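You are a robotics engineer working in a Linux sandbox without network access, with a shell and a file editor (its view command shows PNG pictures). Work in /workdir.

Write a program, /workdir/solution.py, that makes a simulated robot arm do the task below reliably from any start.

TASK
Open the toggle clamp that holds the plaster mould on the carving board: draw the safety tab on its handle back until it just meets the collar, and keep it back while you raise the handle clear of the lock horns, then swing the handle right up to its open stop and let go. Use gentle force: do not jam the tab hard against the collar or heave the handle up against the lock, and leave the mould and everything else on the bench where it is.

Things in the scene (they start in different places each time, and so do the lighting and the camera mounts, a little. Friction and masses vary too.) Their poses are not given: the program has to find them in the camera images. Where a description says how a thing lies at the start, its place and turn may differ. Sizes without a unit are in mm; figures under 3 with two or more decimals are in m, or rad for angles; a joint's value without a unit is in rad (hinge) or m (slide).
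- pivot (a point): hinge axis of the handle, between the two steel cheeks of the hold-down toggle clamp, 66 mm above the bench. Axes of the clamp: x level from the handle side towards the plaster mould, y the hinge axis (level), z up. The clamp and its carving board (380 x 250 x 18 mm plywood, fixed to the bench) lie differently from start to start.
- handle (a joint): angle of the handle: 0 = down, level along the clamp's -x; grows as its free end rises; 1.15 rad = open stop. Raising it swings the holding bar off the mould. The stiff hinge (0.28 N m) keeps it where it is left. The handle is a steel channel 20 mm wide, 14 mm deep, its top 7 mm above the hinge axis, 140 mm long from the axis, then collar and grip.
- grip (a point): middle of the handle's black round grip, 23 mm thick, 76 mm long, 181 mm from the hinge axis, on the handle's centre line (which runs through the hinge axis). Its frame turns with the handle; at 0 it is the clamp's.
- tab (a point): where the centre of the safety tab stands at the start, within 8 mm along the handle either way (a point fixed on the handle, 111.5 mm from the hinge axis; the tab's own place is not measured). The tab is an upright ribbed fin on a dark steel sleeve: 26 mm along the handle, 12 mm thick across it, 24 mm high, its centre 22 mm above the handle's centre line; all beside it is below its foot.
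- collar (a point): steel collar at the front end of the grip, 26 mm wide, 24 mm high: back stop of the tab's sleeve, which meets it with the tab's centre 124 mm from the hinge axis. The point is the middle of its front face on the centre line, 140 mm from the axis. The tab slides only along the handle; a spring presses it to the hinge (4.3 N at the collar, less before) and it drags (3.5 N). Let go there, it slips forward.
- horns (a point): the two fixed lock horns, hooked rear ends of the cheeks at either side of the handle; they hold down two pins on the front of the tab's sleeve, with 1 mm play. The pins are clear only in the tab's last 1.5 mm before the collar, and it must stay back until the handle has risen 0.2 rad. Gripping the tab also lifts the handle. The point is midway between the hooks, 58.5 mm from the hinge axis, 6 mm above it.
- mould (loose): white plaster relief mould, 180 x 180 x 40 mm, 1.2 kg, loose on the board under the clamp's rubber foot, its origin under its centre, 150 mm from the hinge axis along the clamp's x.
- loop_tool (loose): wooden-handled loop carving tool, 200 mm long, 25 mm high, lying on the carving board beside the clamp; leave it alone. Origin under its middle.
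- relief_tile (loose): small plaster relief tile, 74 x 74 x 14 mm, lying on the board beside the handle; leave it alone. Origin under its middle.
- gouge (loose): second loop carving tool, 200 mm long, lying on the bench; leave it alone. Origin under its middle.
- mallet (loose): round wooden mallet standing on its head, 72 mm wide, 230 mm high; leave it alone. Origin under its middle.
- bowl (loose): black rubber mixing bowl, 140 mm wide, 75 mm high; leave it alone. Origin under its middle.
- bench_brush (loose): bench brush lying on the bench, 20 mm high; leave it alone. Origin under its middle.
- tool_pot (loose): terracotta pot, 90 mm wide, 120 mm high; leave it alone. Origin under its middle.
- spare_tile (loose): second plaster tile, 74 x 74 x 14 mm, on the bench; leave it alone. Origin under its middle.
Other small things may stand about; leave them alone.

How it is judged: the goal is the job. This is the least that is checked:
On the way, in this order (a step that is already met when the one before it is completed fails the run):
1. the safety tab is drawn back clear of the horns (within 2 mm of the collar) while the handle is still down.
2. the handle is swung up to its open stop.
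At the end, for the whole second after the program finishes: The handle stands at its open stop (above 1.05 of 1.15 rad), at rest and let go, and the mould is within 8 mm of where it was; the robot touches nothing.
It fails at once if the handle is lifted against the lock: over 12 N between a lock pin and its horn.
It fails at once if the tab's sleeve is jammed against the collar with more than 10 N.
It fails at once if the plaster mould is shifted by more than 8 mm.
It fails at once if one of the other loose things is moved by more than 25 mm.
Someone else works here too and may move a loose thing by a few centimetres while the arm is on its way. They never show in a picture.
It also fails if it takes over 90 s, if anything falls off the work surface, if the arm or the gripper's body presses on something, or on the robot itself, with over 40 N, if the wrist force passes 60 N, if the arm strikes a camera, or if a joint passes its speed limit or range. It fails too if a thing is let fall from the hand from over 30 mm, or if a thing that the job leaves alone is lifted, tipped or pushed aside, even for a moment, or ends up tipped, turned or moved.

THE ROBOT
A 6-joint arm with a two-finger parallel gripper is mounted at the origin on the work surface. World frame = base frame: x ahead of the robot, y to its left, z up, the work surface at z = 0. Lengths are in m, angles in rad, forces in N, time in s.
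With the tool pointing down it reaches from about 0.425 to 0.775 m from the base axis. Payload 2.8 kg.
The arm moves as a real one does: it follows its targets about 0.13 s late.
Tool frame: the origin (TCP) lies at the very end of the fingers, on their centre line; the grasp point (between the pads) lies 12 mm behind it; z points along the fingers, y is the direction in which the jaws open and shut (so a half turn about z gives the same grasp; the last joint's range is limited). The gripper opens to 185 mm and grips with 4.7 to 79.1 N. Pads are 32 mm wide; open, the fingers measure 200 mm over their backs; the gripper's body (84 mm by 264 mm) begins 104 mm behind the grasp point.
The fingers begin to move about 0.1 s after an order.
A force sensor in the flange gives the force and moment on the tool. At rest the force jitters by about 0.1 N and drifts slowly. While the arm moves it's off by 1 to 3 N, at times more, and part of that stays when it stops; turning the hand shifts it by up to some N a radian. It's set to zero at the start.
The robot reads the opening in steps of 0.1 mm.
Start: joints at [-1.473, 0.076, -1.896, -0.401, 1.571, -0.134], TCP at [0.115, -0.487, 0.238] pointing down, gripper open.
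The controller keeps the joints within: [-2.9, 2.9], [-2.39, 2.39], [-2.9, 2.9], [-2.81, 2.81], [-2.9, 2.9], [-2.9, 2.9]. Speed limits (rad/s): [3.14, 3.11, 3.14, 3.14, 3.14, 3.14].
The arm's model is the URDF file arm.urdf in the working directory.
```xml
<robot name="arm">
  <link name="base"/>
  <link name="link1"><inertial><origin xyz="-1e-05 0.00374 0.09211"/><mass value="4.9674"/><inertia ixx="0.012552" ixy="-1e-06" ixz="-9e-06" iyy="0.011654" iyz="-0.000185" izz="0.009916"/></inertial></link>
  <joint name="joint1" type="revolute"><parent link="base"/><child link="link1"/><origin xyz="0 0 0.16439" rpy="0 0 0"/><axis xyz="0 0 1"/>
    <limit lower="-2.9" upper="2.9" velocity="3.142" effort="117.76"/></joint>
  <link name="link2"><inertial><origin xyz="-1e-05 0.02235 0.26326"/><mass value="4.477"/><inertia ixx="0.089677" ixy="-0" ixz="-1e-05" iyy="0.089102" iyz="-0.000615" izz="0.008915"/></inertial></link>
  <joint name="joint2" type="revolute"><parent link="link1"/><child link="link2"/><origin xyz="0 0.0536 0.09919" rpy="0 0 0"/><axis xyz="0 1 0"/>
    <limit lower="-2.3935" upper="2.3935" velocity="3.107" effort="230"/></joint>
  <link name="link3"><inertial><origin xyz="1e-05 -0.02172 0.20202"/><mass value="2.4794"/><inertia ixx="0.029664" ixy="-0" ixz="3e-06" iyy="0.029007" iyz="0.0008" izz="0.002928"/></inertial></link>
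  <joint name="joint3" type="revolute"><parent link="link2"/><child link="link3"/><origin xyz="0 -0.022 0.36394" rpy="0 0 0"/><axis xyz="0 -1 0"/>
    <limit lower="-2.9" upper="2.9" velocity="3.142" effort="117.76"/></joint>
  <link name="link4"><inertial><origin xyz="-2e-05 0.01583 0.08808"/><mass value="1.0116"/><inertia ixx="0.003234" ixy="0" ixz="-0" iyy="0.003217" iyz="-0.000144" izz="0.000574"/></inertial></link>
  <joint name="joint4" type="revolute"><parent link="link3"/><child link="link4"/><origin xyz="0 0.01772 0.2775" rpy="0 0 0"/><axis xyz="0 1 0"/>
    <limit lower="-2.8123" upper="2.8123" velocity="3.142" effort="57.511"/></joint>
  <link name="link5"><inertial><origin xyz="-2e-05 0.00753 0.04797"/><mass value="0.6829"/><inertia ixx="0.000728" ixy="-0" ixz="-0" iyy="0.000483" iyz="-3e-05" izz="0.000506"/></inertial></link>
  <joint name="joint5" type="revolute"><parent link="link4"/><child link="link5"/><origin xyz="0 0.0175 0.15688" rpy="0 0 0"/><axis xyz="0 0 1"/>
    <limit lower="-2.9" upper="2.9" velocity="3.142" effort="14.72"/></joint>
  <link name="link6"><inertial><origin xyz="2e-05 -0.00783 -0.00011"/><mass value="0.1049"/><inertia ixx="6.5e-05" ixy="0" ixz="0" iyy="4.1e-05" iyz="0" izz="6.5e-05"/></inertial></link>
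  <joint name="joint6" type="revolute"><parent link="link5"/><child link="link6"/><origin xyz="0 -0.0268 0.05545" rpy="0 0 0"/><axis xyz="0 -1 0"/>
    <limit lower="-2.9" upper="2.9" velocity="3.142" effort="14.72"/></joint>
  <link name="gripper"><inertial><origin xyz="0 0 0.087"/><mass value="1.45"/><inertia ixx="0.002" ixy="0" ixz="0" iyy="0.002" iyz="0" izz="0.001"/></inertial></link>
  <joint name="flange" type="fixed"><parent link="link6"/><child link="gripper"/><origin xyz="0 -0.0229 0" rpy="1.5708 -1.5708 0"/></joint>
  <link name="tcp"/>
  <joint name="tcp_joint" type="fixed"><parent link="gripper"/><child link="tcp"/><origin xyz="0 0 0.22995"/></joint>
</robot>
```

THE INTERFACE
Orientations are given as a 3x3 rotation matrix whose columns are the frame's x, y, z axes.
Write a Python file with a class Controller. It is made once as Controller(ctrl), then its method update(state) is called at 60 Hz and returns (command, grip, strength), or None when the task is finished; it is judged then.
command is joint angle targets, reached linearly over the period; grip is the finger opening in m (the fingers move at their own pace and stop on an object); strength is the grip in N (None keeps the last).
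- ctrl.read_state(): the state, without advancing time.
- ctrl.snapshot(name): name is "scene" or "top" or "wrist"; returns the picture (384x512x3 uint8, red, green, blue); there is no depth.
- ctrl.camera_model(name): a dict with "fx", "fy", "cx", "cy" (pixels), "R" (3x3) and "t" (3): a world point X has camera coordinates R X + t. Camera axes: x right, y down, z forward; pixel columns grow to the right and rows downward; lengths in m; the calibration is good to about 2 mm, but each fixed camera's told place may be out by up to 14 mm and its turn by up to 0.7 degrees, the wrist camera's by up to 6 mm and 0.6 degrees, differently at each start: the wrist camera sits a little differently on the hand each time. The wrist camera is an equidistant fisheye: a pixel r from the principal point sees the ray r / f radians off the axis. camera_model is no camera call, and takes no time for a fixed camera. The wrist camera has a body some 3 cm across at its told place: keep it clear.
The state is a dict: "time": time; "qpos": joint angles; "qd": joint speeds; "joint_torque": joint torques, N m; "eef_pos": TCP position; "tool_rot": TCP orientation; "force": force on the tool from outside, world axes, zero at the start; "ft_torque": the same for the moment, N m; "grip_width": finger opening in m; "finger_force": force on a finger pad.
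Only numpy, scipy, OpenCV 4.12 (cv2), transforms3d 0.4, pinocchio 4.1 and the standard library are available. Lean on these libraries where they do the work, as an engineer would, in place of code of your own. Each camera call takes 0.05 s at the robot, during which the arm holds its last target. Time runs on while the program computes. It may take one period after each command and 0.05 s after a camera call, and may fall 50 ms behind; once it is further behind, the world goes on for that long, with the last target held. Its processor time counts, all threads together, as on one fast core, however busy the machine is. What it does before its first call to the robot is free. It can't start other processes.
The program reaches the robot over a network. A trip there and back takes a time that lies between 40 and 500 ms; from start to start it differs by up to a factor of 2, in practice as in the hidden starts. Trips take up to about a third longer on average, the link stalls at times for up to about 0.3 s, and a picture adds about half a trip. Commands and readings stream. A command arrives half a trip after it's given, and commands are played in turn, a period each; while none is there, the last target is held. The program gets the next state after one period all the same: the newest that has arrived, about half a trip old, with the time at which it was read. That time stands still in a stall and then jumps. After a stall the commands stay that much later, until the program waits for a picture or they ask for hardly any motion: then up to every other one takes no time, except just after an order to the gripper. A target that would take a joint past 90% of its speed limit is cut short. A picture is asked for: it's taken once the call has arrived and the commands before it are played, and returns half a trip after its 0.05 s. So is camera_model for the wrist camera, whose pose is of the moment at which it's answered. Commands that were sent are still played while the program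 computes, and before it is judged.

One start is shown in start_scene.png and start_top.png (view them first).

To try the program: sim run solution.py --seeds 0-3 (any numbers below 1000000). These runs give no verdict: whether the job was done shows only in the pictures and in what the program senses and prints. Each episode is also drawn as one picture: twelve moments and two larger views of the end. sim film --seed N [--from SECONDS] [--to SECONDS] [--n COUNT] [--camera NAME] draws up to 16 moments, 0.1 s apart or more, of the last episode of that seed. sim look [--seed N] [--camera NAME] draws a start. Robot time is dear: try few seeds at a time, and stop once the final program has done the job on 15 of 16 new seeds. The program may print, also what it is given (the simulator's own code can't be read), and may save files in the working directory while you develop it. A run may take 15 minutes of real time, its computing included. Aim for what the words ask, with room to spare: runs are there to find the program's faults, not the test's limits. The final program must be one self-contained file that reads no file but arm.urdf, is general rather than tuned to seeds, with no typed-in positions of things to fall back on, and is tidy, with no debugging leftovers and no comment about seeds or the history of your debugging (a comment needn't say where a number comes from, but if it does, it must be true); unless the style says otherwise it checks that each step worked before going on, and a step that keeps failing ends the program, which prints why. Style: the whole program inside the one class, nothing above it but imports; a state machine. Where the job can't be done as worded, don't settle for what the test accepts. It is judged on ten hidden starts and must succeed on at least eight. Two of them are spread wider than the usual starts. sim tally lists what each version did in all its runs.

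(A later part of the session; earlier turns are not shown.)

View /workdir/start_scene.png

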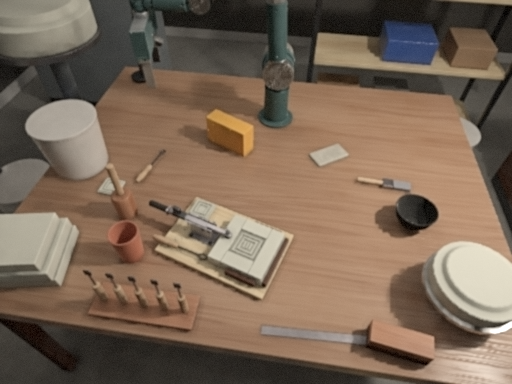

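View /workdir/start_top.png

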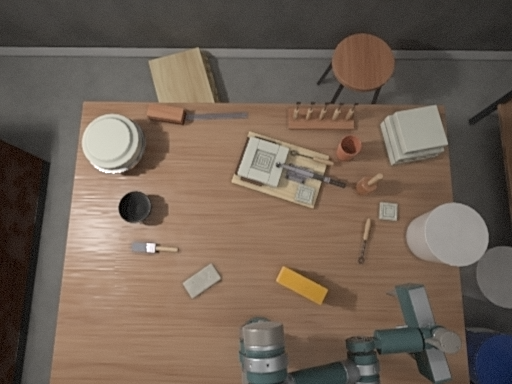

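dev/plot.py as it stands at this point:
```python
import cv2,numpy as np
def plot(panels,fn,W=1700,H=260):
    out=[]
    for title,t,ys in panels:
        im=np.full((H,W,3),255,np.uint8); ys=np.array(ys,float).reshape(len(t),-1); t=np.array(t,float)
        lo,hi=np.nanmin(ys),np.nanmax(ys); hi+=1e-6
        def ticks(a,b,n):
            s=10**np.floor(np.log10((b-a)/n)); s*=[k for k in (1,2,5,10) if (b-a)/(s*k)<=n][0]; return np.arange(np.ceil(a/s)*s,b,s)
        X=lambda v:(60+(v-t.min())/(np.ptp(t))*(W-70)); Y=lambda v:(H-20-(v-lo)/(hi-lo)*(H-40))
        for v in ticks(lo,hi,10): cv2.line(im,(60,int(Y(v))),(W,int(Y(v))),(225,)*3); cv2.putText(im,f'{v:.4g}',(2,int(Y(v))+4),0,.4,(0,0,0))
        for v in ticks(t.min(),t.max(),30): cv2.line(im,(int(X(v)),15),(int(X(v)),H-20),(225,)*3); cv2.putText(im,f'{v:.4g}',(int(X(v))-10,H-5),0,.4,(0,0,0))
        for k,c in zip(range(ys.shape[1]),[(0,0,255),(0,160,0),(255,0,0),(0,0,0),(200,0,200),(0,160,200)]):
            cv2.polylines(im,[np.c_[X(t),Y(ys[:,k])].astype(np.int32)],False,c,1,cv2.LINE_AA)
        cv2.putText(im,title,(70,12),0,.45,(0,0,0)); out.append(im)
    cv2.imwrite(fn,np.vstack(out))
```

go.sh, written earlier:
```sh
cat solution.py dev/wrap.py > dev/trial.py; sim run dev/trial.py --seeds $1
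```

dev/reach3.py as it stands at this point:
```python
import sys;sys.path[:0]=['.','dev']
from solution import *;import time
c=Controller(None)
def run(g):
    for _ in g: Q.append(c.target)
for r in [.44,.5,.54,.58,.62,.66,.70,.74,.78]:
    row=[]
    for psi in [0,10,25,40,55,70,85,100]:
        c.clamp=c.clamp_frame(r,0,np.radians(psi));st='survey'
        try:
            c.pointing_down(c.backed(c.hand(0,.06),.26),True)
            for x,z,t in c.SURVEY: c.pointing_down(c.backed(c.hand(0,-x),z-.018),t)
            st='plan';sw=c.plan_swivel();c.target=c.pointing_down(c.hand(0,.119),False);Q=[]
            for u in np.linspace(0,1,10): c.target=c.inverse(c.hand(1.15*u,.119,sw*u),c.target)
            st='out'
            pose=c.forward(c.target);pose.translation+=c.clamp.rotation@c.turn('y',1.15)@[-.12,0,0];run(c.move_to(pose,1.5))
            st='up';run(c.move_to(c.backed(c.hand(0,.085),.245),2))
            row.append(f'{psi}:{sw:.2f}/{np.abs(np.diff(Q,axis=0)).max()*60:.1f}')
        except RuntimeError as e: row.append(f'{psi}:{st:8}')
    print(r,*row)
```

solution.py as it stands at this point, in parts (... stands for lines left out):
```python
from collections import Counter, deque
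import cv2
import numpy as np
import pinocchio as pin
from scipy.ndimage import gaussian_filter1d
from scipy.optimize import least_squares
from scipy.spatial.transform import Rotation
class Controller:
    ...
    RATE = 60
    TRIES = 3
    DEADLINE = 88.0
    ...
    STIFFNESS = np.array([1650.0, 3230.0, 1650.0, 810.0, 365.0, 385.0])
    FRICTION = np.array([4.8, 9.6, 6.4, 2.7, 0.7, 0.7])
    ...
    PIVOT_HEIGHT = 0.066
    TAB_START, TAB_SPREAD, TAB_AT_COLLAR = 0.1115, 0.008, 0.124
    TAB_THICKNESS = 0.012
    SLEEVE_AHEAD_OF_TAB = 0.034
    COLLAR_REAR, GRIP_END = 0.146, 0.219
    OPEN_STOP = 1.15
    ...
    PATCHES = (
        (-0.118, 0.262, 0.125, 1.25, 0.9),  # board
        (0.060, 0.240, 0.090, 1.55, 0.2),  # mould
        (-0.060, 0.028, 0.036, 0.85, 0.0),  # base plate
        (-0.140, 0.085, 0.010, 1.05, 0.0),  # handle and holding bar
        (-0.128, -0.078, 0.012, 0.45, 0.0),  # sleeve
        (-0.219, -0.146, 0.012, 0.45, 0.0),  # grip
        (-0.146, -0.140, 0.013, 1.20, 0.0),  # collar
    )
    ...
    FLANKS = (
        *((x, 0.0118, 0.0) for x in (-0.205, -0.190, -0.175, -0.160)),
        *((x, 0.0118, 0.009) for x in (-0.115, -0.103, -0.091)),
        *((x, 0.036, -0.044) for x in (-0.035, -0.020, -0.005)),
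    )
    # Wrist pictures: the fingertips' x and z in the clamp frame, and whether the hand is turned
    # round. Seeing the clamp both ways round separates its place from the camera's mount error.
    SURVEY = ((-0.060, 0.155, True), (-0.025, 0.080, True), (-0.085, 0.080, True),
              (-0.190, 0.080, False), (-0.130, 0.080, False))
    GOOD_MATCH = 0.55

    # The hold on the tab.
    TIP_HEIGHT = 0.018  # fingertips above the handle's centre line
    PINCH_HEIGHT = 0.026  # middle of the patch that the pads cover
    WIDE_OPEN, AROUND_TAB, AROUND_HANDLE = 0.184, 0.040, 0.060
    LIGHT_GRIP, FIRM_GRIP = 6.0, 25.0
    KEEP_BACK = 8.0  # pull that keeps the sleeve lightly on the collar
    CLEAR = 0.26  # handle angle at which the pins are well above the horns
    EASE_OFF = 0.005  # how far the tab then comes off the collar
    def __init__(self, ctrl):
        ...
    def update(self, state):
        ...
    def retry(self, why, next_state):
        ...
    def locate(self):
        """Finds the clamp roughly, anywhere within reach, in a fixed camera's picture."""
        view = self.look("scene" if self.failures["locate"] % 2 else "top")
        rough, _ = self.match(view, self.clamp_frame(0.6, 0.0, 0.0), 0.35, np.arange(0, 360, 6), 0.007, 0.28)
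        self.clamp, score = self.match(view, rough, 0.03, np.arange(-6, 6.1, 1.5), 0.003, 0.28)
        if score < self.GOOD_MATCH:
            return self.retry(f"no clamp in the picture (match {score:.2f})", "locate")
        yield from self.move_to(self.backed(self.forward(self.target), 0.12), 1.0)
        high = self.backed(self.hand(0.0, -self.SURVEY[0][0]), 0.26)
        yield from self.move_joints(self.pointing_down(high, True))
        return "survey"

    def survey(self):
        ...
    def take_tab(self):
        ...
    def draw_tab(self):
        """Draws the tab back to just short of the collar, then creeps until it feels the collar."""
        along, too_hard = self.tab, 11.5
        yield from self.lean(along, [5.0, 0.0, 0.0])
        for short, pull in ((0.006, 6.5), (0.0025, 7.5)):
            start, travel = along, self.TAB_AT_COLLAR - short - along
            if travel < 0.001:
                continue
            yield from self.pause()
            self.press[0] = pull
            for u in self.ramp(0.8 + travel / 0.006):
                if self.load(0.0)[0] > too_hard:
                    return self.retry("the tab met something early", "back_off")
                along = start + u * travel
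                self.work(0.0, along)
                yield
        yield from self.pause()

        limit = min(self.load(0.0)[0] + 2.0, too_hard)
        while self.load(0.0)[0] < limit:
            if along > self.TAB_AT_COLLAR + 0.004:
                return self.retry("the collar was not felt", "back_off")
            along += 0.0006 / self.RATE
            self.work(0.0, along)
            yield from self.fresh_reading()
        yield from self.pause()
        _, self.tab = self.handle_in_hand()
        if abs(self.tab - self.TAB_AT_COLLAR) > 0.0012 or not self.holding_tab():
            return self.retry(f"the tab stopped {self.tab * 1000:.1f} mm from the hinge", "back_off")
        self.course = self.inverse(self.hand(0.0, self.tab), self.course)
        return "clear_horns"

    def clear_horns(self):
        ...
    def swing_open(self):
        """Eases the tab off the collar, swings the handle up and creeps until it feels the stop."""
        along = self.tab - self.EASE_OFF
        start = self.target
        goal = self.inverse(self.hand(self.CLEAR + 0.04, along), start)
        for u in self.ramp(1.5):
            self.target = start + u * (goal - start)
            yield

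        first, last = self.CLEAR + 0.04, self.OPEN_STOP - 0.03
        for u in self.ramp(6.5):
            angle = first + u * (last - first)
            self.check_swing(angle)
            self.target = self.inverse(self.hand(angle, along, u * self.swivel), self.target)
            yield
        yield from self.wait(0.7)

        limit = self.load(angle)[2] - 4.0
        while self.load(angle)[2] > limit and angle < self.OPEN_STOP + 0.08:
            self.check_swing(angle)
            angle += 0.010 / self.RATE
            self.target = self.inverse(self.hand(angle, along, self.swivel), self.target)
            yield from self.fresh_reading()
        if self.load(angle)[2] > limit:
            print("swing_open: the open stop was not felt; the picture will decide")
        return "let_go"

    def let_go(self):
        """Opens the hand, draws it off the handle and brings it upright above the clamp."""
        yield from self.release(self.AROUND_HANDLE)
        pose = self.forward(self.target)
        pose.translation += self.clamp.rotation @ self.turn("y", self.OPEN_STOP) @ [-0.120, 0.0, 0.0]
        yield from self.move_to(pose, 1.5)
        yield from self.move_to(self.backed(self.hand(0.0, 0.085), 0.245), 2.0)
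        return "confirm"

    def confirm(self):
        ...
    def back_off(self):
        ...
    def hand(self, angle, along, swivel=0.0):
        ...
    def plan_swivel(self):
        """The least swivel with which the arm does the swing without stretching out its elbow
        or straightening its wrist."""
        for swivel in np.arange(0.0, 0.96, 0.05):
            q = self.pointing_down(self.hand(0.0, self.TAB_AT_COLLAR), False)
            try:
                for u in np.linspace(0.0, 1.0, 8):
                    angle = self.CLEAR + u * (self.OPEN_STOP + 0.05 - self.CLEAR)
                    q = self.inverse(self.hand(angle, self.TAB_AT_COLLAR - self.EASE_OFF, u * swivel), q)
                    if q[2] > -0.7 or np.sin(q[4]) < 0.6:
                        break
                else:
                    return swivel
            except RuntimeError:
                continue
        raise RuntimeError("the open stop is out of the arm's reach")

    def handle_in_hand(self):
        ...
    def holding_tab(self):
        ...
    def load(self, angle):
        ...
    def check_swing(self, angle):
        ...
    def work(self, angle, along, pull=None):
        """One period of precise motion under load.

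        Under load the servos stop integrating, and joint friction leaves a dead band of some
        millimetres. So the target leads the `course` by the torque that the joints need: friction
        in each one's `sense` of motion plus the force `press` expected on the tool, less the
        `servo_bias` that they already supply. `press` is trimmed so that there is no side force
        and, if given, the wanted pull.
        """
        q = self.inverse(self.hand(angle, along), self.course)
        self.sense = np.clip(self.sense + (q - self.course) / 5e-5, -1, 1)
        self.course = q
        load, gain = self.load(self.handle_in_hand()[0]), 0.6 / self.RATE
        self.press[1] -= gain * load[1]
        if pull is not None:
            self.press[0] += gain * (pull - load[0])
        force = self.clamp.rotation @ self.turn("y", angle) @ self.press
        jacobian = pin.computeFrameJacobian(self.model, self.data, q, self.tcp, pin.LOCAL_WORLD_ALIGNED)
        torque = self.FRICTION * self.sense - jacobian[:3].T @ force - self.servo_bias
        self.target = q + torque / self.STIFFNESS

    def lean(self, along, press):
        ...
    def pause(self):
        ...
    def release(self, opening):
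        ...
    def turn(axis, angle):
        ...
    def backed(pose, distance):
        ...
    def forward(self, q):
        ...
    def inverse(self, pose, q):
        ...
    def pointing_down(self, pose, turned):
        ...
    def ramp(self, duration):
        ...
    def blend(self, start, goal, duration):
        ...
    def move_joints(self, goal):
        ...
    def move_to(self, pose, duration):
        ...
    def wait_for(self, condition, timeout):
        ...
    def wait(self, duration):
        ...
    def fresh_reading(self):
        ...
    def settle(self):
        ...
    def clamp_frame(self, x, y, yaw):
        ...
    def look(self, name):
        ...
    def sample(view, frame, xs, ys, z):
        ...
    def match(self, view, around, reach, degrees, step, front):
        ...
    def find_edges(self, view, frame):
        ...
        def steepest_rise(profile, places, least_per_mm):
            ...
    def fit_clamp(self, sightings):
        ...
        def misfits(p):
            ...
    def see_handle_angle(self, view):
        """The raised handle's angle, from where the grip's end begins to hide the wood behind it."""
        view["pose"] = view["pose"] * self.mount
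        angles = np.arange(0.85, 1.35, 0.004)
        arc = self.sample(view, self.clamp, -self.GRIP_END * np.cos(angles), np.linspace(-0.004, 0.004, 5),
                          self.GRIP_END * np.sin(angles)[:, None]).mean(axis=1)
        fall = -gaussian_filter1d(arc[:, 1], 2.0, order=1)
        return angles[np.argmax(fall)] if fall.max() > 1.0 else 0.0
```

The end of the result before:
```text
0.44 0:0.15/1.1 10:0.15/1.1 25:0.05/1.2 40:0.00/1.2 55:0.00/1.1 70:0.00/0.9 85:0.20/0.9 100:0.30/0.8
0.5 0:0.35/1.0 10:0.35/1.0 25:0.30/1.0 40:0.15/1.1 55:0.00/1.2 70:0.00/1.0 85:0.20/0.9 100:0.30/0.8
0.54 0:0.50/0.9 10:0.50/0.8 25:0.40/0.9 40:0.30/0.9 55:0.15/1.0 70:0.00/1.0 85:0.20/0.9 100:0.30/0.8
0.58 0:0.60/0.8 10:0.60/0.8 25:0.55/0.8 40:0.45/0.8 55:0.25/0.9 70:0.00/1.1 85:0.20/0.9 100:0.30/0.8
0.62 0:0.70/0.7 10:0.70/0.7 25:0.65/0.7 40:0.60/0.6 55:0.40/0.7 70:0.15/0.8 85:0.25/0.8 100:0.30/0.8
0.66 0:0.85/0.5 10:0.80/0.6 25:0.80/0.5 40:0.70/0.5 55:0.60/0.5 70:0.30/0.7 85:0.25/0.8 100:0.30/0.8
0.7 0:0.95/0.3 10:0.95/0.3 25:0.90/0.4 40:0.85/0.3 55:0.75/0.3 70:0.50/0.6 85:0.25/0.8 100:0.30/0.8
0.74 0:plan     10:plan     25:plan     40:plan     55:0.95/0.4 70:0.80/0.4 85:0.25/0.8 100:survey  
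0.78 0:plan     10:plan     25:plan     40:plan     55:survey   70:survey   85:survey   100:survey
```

```bash
cd /workdir; cat > dev/wrap.py <<'E'

import pickle as _pk
_Base = Controller
class Controller(_Base):
    def __init__(s, ctrl):
        s._shots=[]; s._log=[]; s._last=None
        class P:
            def snapshot(_,n):
                im=ctrl.snapshot(n); s._shots.append([n,im,None]); return im
            def camera_model(_,n):
                m=ctrl.camera_model(n)
                if s._shots: s._shots[-1][2]=m
                return m
        super().__init__(P())
    def fit_clamp(s, si):
        r=super().fit_clamp(si); m=np.abs(r[3])*1e3
        print('fit n',len(m),'out',(m>.7).sum(),[(k,round(float(x),1)) for (_,_,k,_),x in zip(si,m) if x>.7 and k!='middle'],'tab %.1f'%(r[1]*1e3)); return r
    def update(s, st):
        try: r=super().update(st)
        except Exception:
            import traceback; print(traceback.format_exc()); r=None
        n=s.running.__name__ if s.running else ''
        if n!=s._last and s._last in('take_tab','draw_tab','clear_horns','swing_open'):
            a,l=s.handle_in_hand(); F=np.array([(s.clamp.rotation@s.turn('y',x[4])).T@(x[0]['force']-x[3]) for x in s._log if x[2]==s._last][-(20 if s._last=='take_tab' else 0):]);F=gaussian_filter1d(F,1.5,axis=0)
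            print('%.1f'%st['time'],s._last,'a %.3f r %.1f'%(a,l*1e3),'min',F.min(0).round(1),'max',F.max(0).round(1),'sw %.2f'%s.swivel)
        s._last=n
        s._log.append((dict(st), np.array(s.target), n, s.zero.copy(), s.handle_in_hand()[0] if s.tab else 0))
        if r is None:
            c=s.clamp.homogeneous; name='dev/log_%.0f_%.0f.pkl'%(c[0,3]*1e3,c[1,3]*1e3)
            _pk.dump((s._shots,s._log,c,s.tab),open(name,'wb')); print(name); return None
        return r
E
cat > dev/pl.py <<'E'
import sys;sys.path[:0]=['.','dev']
from plot import *;from solution import *;import pickle
S,L,C,tab=pickle.load(open(sys.argv[1],'rb'));c=Controller(None);F=pin.SE3(C)
names=sys.argv[2].split(',');L=[l for l in L if l[2] in names]
t=[l[0]['time'] for l in L]
def pol(q):
    M=c.backed(c.forward(q),.008);P=F.actInv(M.translation);h=.026
    r=np.sqrt(P[0]**2+P[2]**2-h*h); return r*1e3,np.arctan2(P[2],-P[0])-np.arctan2(h,r),P[1]*1e3
A=np.array([pol(l[0]['qpos']) for l in L]);B=np.array([pol(l[1]) for l in L])
f=np.array([(F.rotation@c.turn('y',a)).T@(l[0]['force']-l[3]) for l,a in zip(L,A[:,1])])
plot([('F handle',t,f),('r',t,np.clip(np.c_[A[:,0],B[:,0]],112,128)),('angle',t,np.c_[A[:,1],B[:,1]]),('y',t,np.clip(np.c_[A[:,2],B[:,2]],-3,3)),('w,ff',t,[(min(l[0]['grip_width']*1e3,30),l[0]['finger_force']) for l in L])],'m.png',H=270)
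E
sh dev/go.sh 28
```

```text
seed 28: ran (63.18 s, 0.68 s of it while the program computed)
  peaks (forces smoothed over 0.04 s; joint_speed as a share of its limit): {'wrist_N': 13.38, 'joint_speed': 0.64}
  printed:
    fit n 50 out 0 [] tab 106.3
    21.9 take_tab a -0.001 r 106.3 min [ 0.  -0.3 -0.1] max [ 0.2 -0.2  0.3] sw 0.80
    34.4 draw_tab a -0.001 r 124.4 min [-0.  -3.2 -5.2] max [12.4  3.8  6.3] sw 0.80
    41.8 clear_horns a 0.257 r 124.4 min [ 7.3 -1.1 -7.8] max [12.5  0.8 -5. ] sw 0.80
    56.1 swing_open a 1.189 r 114.3 min [  0.   -0.2 -11.5] max [ 7.9  5.3 -5.3] sw 0.80
    Done: the handle is seen standing at 1.11 rad
    dev/log_623_182.pkl
seed 28 drawn, picture: /workdir/pics/film_5_28.png
1 run
```

```bash
cd /workdir; python3 dev/pl.py dev/log_623_182.pkl draw_tab,clear_horns,swing_open,let_go;  sim film --seed 28 --from 42 --to 60 --n 16 --camera wrist
```

View /workdir/m.png

View /workdir/pics/film_5_28.png

View /workdir/pics/part_0_28.png

```text
picture: /workdir/pics/part_1_28.png
```

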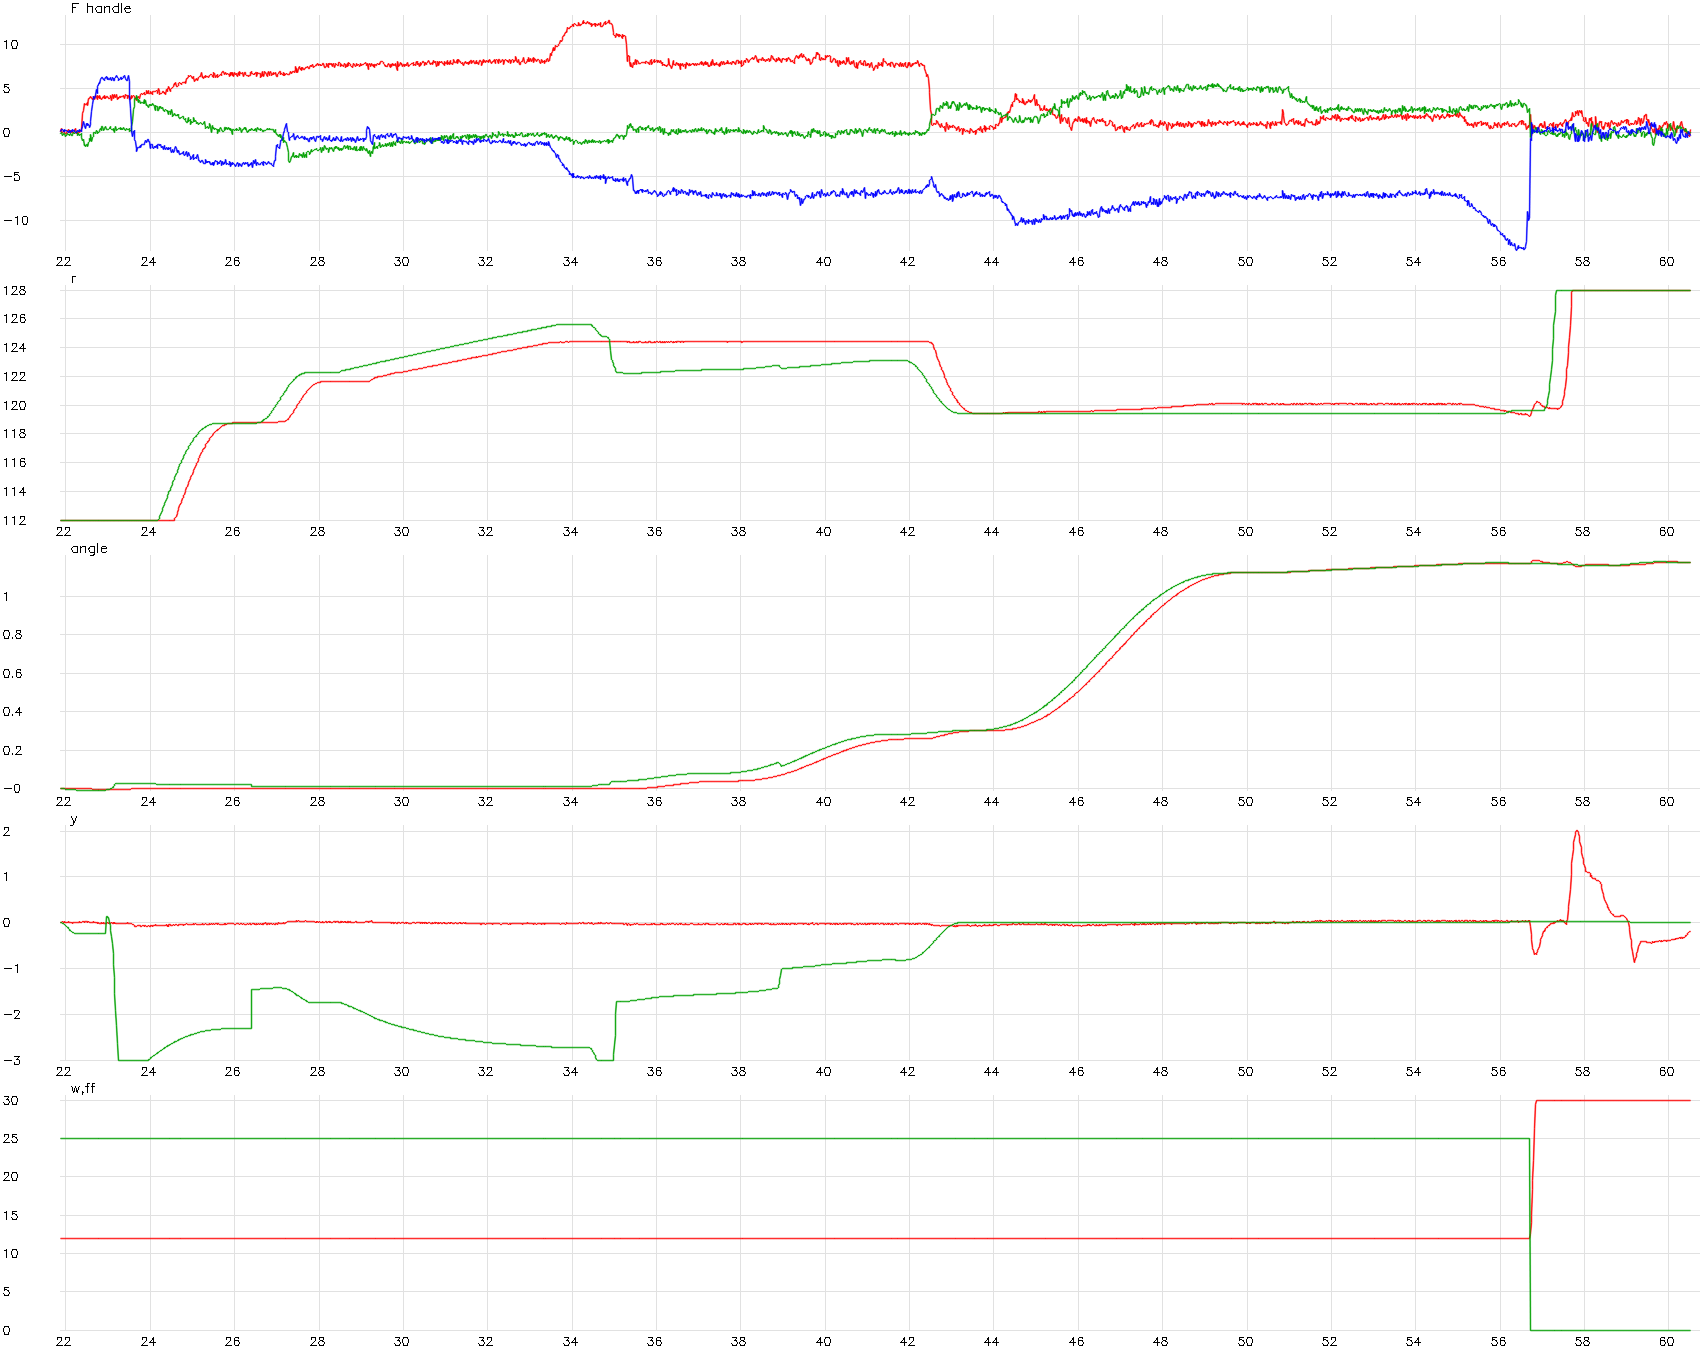

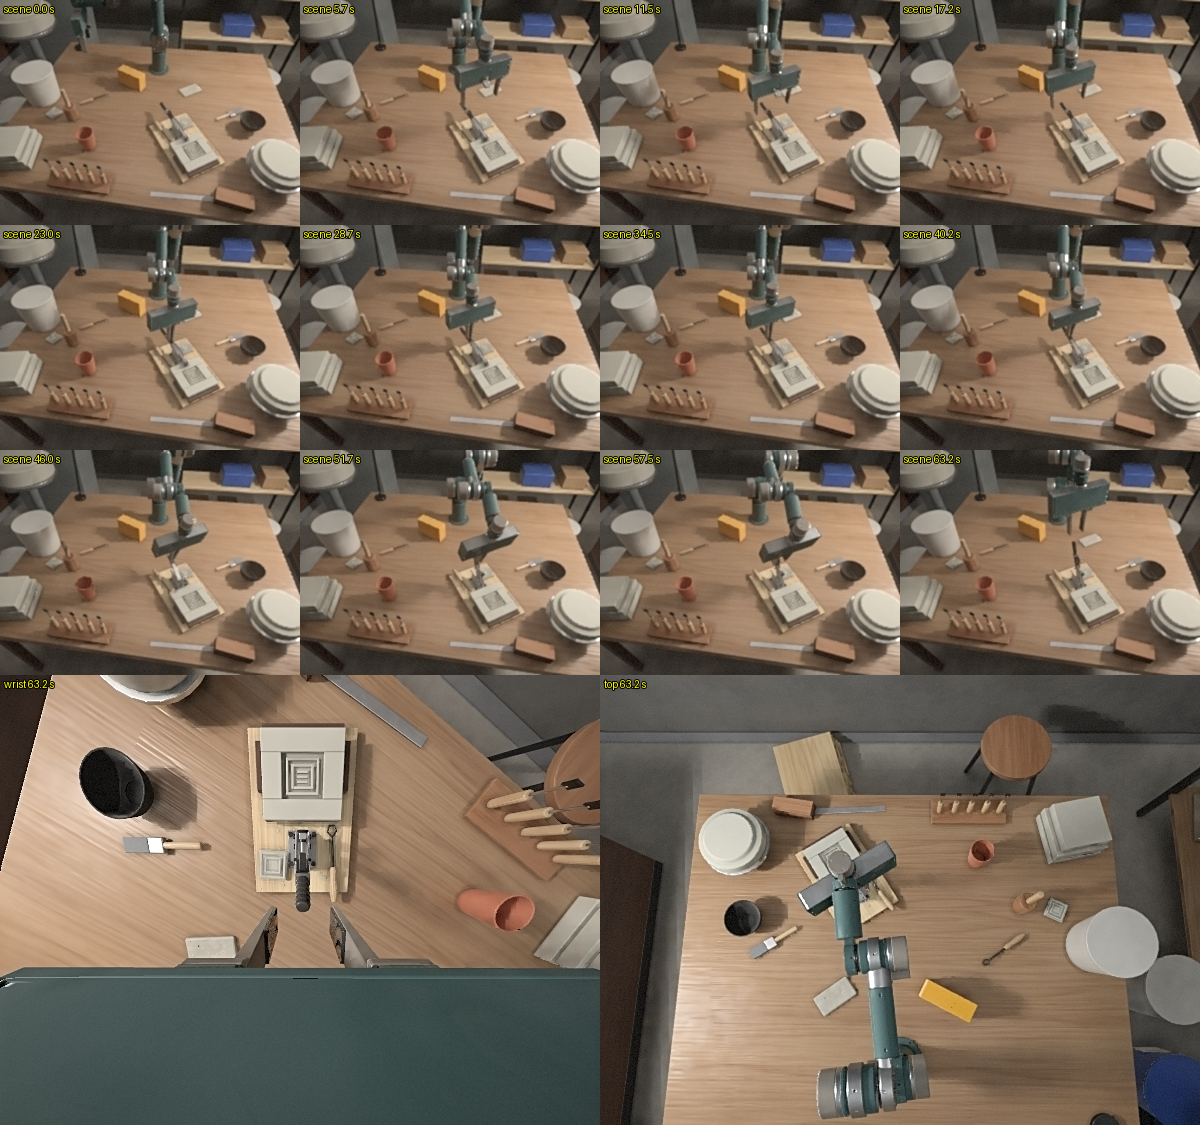

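```text
The path /workdir/pics/part_0_28.png does not exist. Please provide a valid path.
```

View /workdir/pics/part_1_28.png

```bash
cd /workdir; cat > dev/re.py <<'E'
import sys;sys.path[:0]=['.']
from solution import *;import pickle
class P:
    def __init__(s,S):s.S=S;s.i=-1
    def snapshot(s,n):s.i+=1;return s.S[s.i][1]
    def camera_model(s,n):return s.S[s.i][2]
rows=[]
for fn in sys.argv[1:]:
    S,L,C,tab=pickle.load(open(fn,'rb'));c=Controller(P(S));c.clamp=pin.SE3(C);c.look('top');si=[];o=[];info=[]
    for k in range(5):
        v=c.look('wrist');f,s=c.match(v,c.clamp,.045,np.arange(-5,5.1),.0015,0.);e=c.find_edges(v,f);info.append((round(s,2),len(e),round(c.clamp.actInv(f.translation)[0]*1e3)));si+=[(v['pose'],k<3,*x) for x in e]
        o.append(c.sample(v,c.clamp,np.arange(.02,-.24,-.0006),np.arange(.045,-.045,-.0006),.01)[...,0])
    F,t,c.mount,r=c.fit_clamp(si)
    c.ctrl.i=len(S)-2;v=c.look('wrist');a=c.see_handle_angle(v)
    ang=np.arange(1.0,1.3,.002);R=np.hypot(.146,.012);b=ang+np.arctan2(.012,.146)
    arc=c.sample(v,c.clamp,-R*np.cos(b),np.linspace(-.008,.008,9),R*np.sin(b)[:,None])[...,0];g=gaussian_filter1d(np.median(arc,1),3,order=1)
    print(fn,info,'end %.3f collar %.3f'%(a,ang[np.argmax(g)]))
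    o.append(c.sample(v,c.clamp*pin.SE3(c.turn('y',1.15),np.zeros(3)),np.arange(.02,-.24,-.0006),np.arange(.045,-.045,-.0006),.012)[...,0]);o[-1][int(.166/.0006),:40]=255
    rows.append(np.hstack(o).clip(0,255).astype(np.uint8))
if len(rows)%2: rows.append(rows[0]*0)
cv2.imwrite('m.png',np.vstack([np.hstack(rows[i:i+2]) for i in range(0,len(rows),2)]))
E
mv dev/re.py dev/rev.py; python3 dev/rev.py dev/log_623_182.pkl
```

View /workdir/m.png

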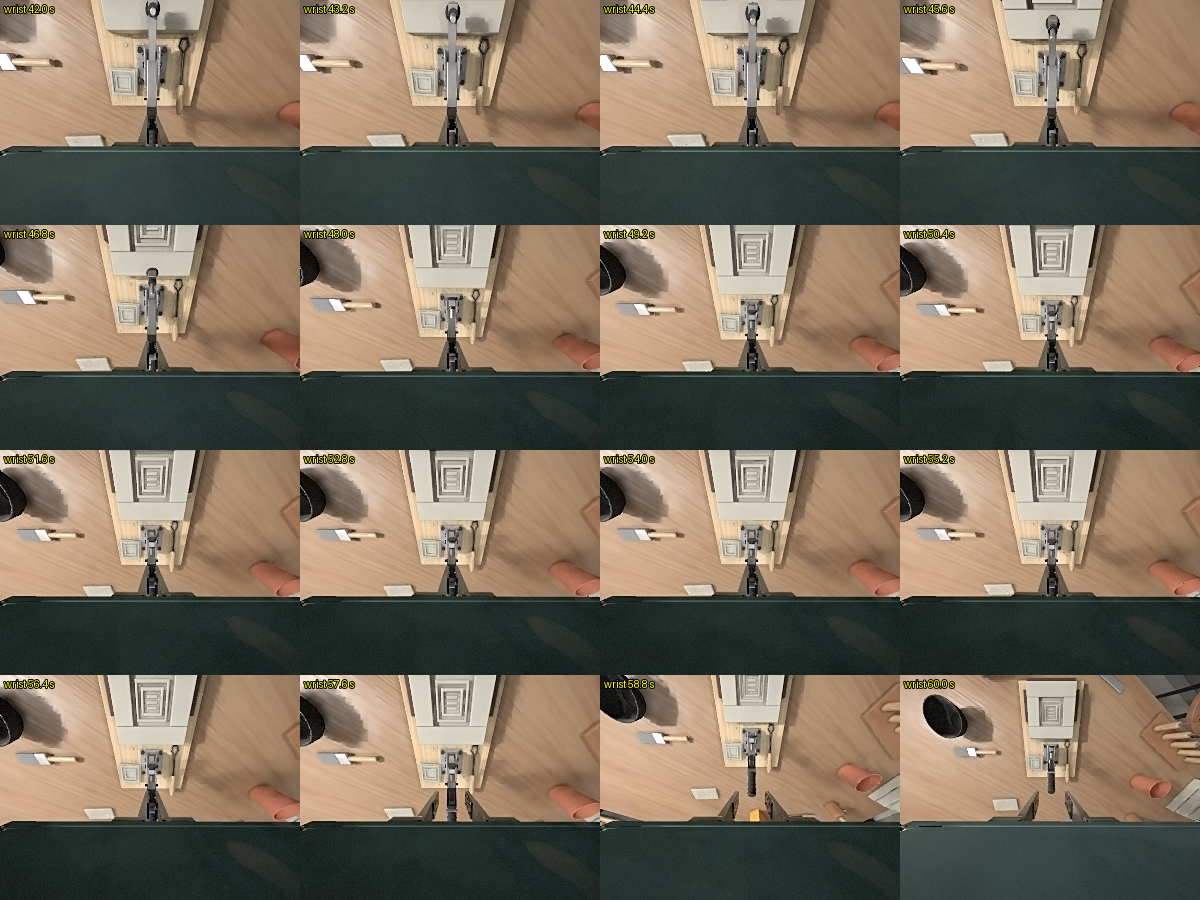

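```text
dev/log_623_182.pkl [(0.83, 10, -6), (0.85, 10, -5), (0.82, 10, -6), (0.85, 10, 4), (0.85, 10, 6)] end 1.110 collar 1.134
```

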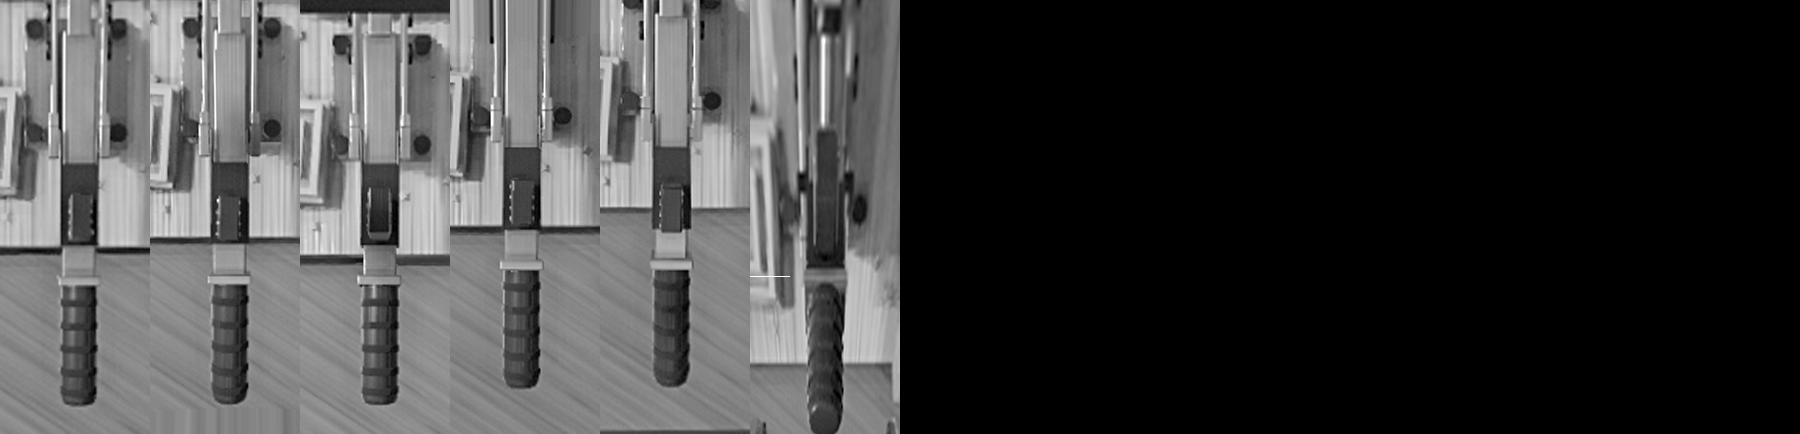

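```bash
cd /workdir; python3 - <<'E'
s=open('solution.py').read()
def R(a,b):
    global s
    assert s.count(a)==1,(a,s.count(a)); s=s.replace(a,b)
R("high = self.backed(self.hand(0.0, -self.SURVEY[0][0]), 0.26)","high = self.backed(self.hand(0.0, self.TAB_START), 0.25)")
R("((-0.060, 0.155, True), (-0.025, 0.080, True), (-0.085, 0.080, True),","((-0.075, 0.155, True), (-0.035, 0.080, True), (-0.095, 0.080, True),")
R("((0.006, 6.5), (0.0025, 7.5))","((0.006, 6.5), (0.0018, 7.5))")
R("limit = min(self.load(0.0)[0] + 2.0, too_hard)","limit = min(self.load(0.0)[0] + 1.7, too_hard)")
R("along += 0.0006 / self.RATE","along += 0.0004 / self.RATE")
R("np.arange(0.0, 0.96, 0.05)","np.arange(0.0, 1.16, 0.05)")
R("first, last = self.CLEAR + 0.04, self.OPEN_STOP - 0.03\n        for u in self.ramp(6.5):","for u in self.ramp(6.0):")
R("""        along = self.tab - self.EASE_OFF
        start = self.target
        goal = self.inverse(self.hand(self.CLEAR + 0.04, along), start)
        for u in self.ramp(1.5):
            self.target = start + u * (goal - start)
            yield

""","""        along = self.tab - self.EASE_OFF
        first, last = self.CLEAR + 0.04, self.OPEN_STOP - 0.02
        yield from self.blend(self.target, self.inverse(self.hand(first, along), self.target), 1.2)
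""")
R("""        and, if given, the wanted pull.
""","""        and either the wanted `pull` or, without one, no force up or down.
""")
R("""        if pull is not None:
            self.press[0] += gain * (pull - load[0])
""","""        if pull is None:
            self.press[2] -= gain * load[2]
        else:
            self.press[0] += gain * (pull - load[0])
""")
R("""        view["pose"] = view["pose"] * self.mount
        angles = np.arange(0.85, 1.35, 0.004)""","""        view["pose"] = view["pose"] * self.mount
        rim_below_centre = 0.009
        angles = np.arange(0.80, 1.30, 0.004)""")
R("return angles[np.argmax(fall)] if","return angles[np.argmax(fall)] + rim_below_centre / self.GRIP_END if")
R("from where the grip's end begins to hide the wood behind it","from where the lower rim of the grip's end stands against the wood")
R("""        pose = self.forward(self.target)
        pose.translation += self.clamp.rotation @ self.turn("y", self.OPEN_STOP) @ [-0.120, 0.0, 0.0]
        yield from self.move_to(pose, 1.5)
        yield from self.move_to(self.backed(self.hand(0.0, 0.085), 0.245), 2.0)
""","""        yield from self.move_to(self.hand(self.OPEN_STOP, self.GRIP_END + 0.02, self.swivel), 1.5)
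        yield from self.move_to(self.backed(self.hand(0.0, 0.095), 0.235), 2.0)
""")
R('"""Opens the hand, draws it off the handle and brings it upright above the clamp."""','"""Opens the hand, draws it off over the grip\'s end and brings it upright above the clamp."""')
open('solution.py','w').write(s)
s=open('dev/reach3.py').read()
s=s.replace("c.hand(0,.06),.26","c.hand(0,.1115),.25").replace("pose=c.forward(c.target);pose.translation+=c.clamp.rotation@c.turn('y',1.15)@[-.12,0,0];","pose=c.hand(1.15,.239,sw);").replace(".085),.245",".095),.235").replace(".74,.78",".72,.74,.76,.78").replace("[.44,","[.38,.41,.44,")
open('dev/reach3.py','w').write(s)
E
python3 dev/reach3.py; for s in 58 41 31 38; do sh dev/go.sh $s; done
```

```text
0.38 0:plan     10:plan     25:plan     40:plan     55:0.00/1.0 70:0.00/1.0 85:0.15/0.9 100:0.30/0.8
0.41 0:plan     10:plan     25:0.00/1.1 40:0.00/1.1 55:0.00/1.0 70:0.00/0.9 85:0.15/0.9 100:0.30/0.8
0.44 0:0.15/1.1 10:0.15/1.1 25:0.05/1.2 40:0.00/1.2 55:0.00/1.1 70:0.00/1.0 85:0.20/0.9 100:0.30/0.8
0.5 0:0.35/1.0 10:0.35/1.0 25:0.30/1.0 40:0.15/1.1 55:0.00/1.2 70:0.00/1.0 85:0.20/0.9 100:0.30/0.8
0.54 0:0.50/0.9 10:0.50/0.9 25:0.40/1.0 40:0.30/1.0 55:0.15/1.0 70:0.00/1.1 85:0.20/0.9 100:0.30/0.8
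0.58 0:0.60/0.8 10:0.60/0.8 25:0.55/0.8 40:0.45/0.8 55:0.25/0.9 70:0.00/1.1 85:0.20/0.9 100:0.30/0.8
0.62 0:0.70/0.8 10:0.70/0.7 25:0.65/0.7 40:0.60/0.7 55:0.40/0.8 70:0.15/0.8 85:0.25/0.8 100:0.30/0.8
0.66 0:0.85/0.5 10:0.80/0.6 25:0.80/0.5 40:0.70/0.6 55:0.60/0.5 70:0.30/0.7 85:0.25/0.8 100:0.30/0.8
0.7 0:0.95/0.4 10:0.95/0.4 25:0.90/0.4 40:0.85/0.4 55:0.75/0.4 70:0.50/0.6 85:0.25/0.8 100:0.30/0.8
0.72 0:1.00/0.3 10:1.00/0.3 25:0.95/0.4 40:0.95/0.3 55:0.85/0.3 70:0.65/0.4 85:0.25/0.8 100:0.30/0.8
0.74 0:1.05/0.3 10:1.05/0.3 25:1.05/0.3 40:1.00/0.3 55:0.95/0.4 70:0.80/0.4 85:0.25/0.8 100:survey  
0.76 0:1.10/0.3 10:1.10/0.3 25:1.10/0.3 40:1.05/0.3 55:1.05/0.4 70:0.95/0.4 85:survey   100:survey  
0.78 0:1.15/0.3 10:1.15/0.3 25:1.15/0.3 40:1.15/0.3 55:1.15/0.4 70:1.10/0.4 85:survey   100:survey  
seed 58: ran (89.6 s, 1.0 s of it while the program computed)
  peaks (forces smoothed over 0.04 s; joint_speed as a share of its limit): {'wrist_N': 12.28, 'joint_speed': 0.64}
  printed:
    fit n 58 out 0 [] tab 108.5
    21.3 take_tab a -0.002 r 108.5 min [-0.7  0.8  2. ] max [-0.5  1.   2.2] sw 0.70
    draw_tab: the tab stopped 125.4 mm from the hinge; trying again
    36.8 draw_tab a -0.001 r 125.4 min [-0.7 -1.  -2.1] max [10.6  2.9  6.2] sw 0.70
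    fit n 59 out 0 [] tab 119.3
    58.1 take_tab a -0.001 r 119.3 min [0.2 0.8 0.2] max [0.4 1.  0.4] sw 0.70
    69.4 draw_tab a -0.001 r 124.9 min [-0.7 -1.2 -2.1] max [10.6  2.9  6.2] sw 0.70
    76.8 clear_horns a 0.257 r 125.0 min [ 7.4 -1.3 -8.3] max [11.4  0.9 -1.5] sw 0.70
    Stopped in swing_open: out of time
    88.0 swing_open a 1.180 r 115.6 min [ -0.1  -0.1 -11.1] max [ 8.   5.8 -6.5] sw 0.70
    dev/log_621_149.pkl
seed 58 drawn, picture: /workdir/pics/film_6_58.png
1 run
seed 41: ran (63.08 s, 0.73 s of it while the program computed)
  peaks (forces smoothed over 0.04 s; joint_speed as a share of its limit): {'wrist_N': 15.18, 'joint_speed': 0.64}
  printed:
    fit n 60 out 1 [] tab 109.2
    20.5 take_tab a 0.001 r 109.2 min [-0.3  3.1  5.1] max [-0.1  3.2  5.3] sw 0.55
    35.5 draw_tab a 0.002 r 124.4 min [-0.3 -0.9 -0.7] max [10.2  5.6  6.2] sw 0.55
    43.0 clear_horns a 0.258 r 124.5 min [ 7.2 -3.  -7.3] max [10.1  0.6 -0.3] sw 0.55
    56.0 swing_open a 1.172 r 116.4 min [ -0.9  -4.8 -12.1] max [ 8.1  9.3 -3.1] sw 0.55
    Done: the handle is seen standing at 1.15 rad
    dev/log_719_-43.pkl
seed 41 drawn, picture: /workdir/pics/film_7_41.png
1 run
seed 31: ran (59.59 s, 0.69 s of it while the program computed)
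  peaks (forces smoothed over 0.04 s; joint_speed as a share of its limit): {'wrist_N': 11.87, 'joint_speed': 0.64}
  printed:
    fit n 58 out 0 [] tab 114.9
    20.4 take_tab a -0.001 r 114.9 min [-0.3 -0.8 -0.6] max [ 0.  -0.7 -0.2] sw 0.00
    34.6 draw_tab a -0.001 r 125.1 min [-0.3 -2.4 -2.9] max [10.   1.1  1.7] sw 0.00
    42.0 clear_horns a 0.259 r 125.2 min [ 7.2 -1.2 -7.6] max [10.1  1.7  0.1] sw 0.00
    52.6 swing_open a 1.150 r 120.9 min [-0.1 -3.2 -9.2] max [ 8.1  6.1 -2.3] sw 0.00
    Done: the handle is seen standing at 1.15 rad
    dev/log_468_38.pkl
seed 31 drawn, picture: /workdir/pics/film_8_31.png
1 run
seed 38: ran (89.63 s, 1.31 s of it while the program computed)
  peaks (forces smoothed over 0.04 s; joint_speed as a share of its limit): {'wrist_N': 11.11, 'joint_speed': 0.64}
  printed:
    fit n 60 out 1 [('collar', 4.2)] tab 113.2
    20.6 take_tab a 0.001 r 113.3 min [-0.3  1.9  4.8] max [-0.2  2.1  5.1] sw 0.20
    draw_tab: the tab stopped 125.3 mm from the hinge; trying again
    36.1 draw_tab a 0.001 r 125.3 min [-0.4 -1.3 -1.2] max [10.   4.9  5. ] sw 0.20
    fit n 60 out 0 [] tab 119.9
    56.9 take_tab a 0.000 r 119.9 min [-0.1  3.3  6.4] max [0.1 3.6 6.6] sw 0.20
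    draw_tab: the tab stopped 125.5 mm from the hinge; trying again
    70.6 draw_tab a 0.001 r 125.5 min [-0.4 -1.4 -1.4] max [10.   4.9  6.8] sw 0.20
    fit n 60 out 0 [] tab 119.5
    Stopped in take_tab: out of time
    88.0 take_tab a 0.407 r 146.0 min [-0.3 -0.2 -0.6] max [-0.   0.1  0.2] sw 0.20
    dev/log_634_-139.pkl
seed 38 drawn, picture: /workdir/pics/film_9_38.png
1 run
```

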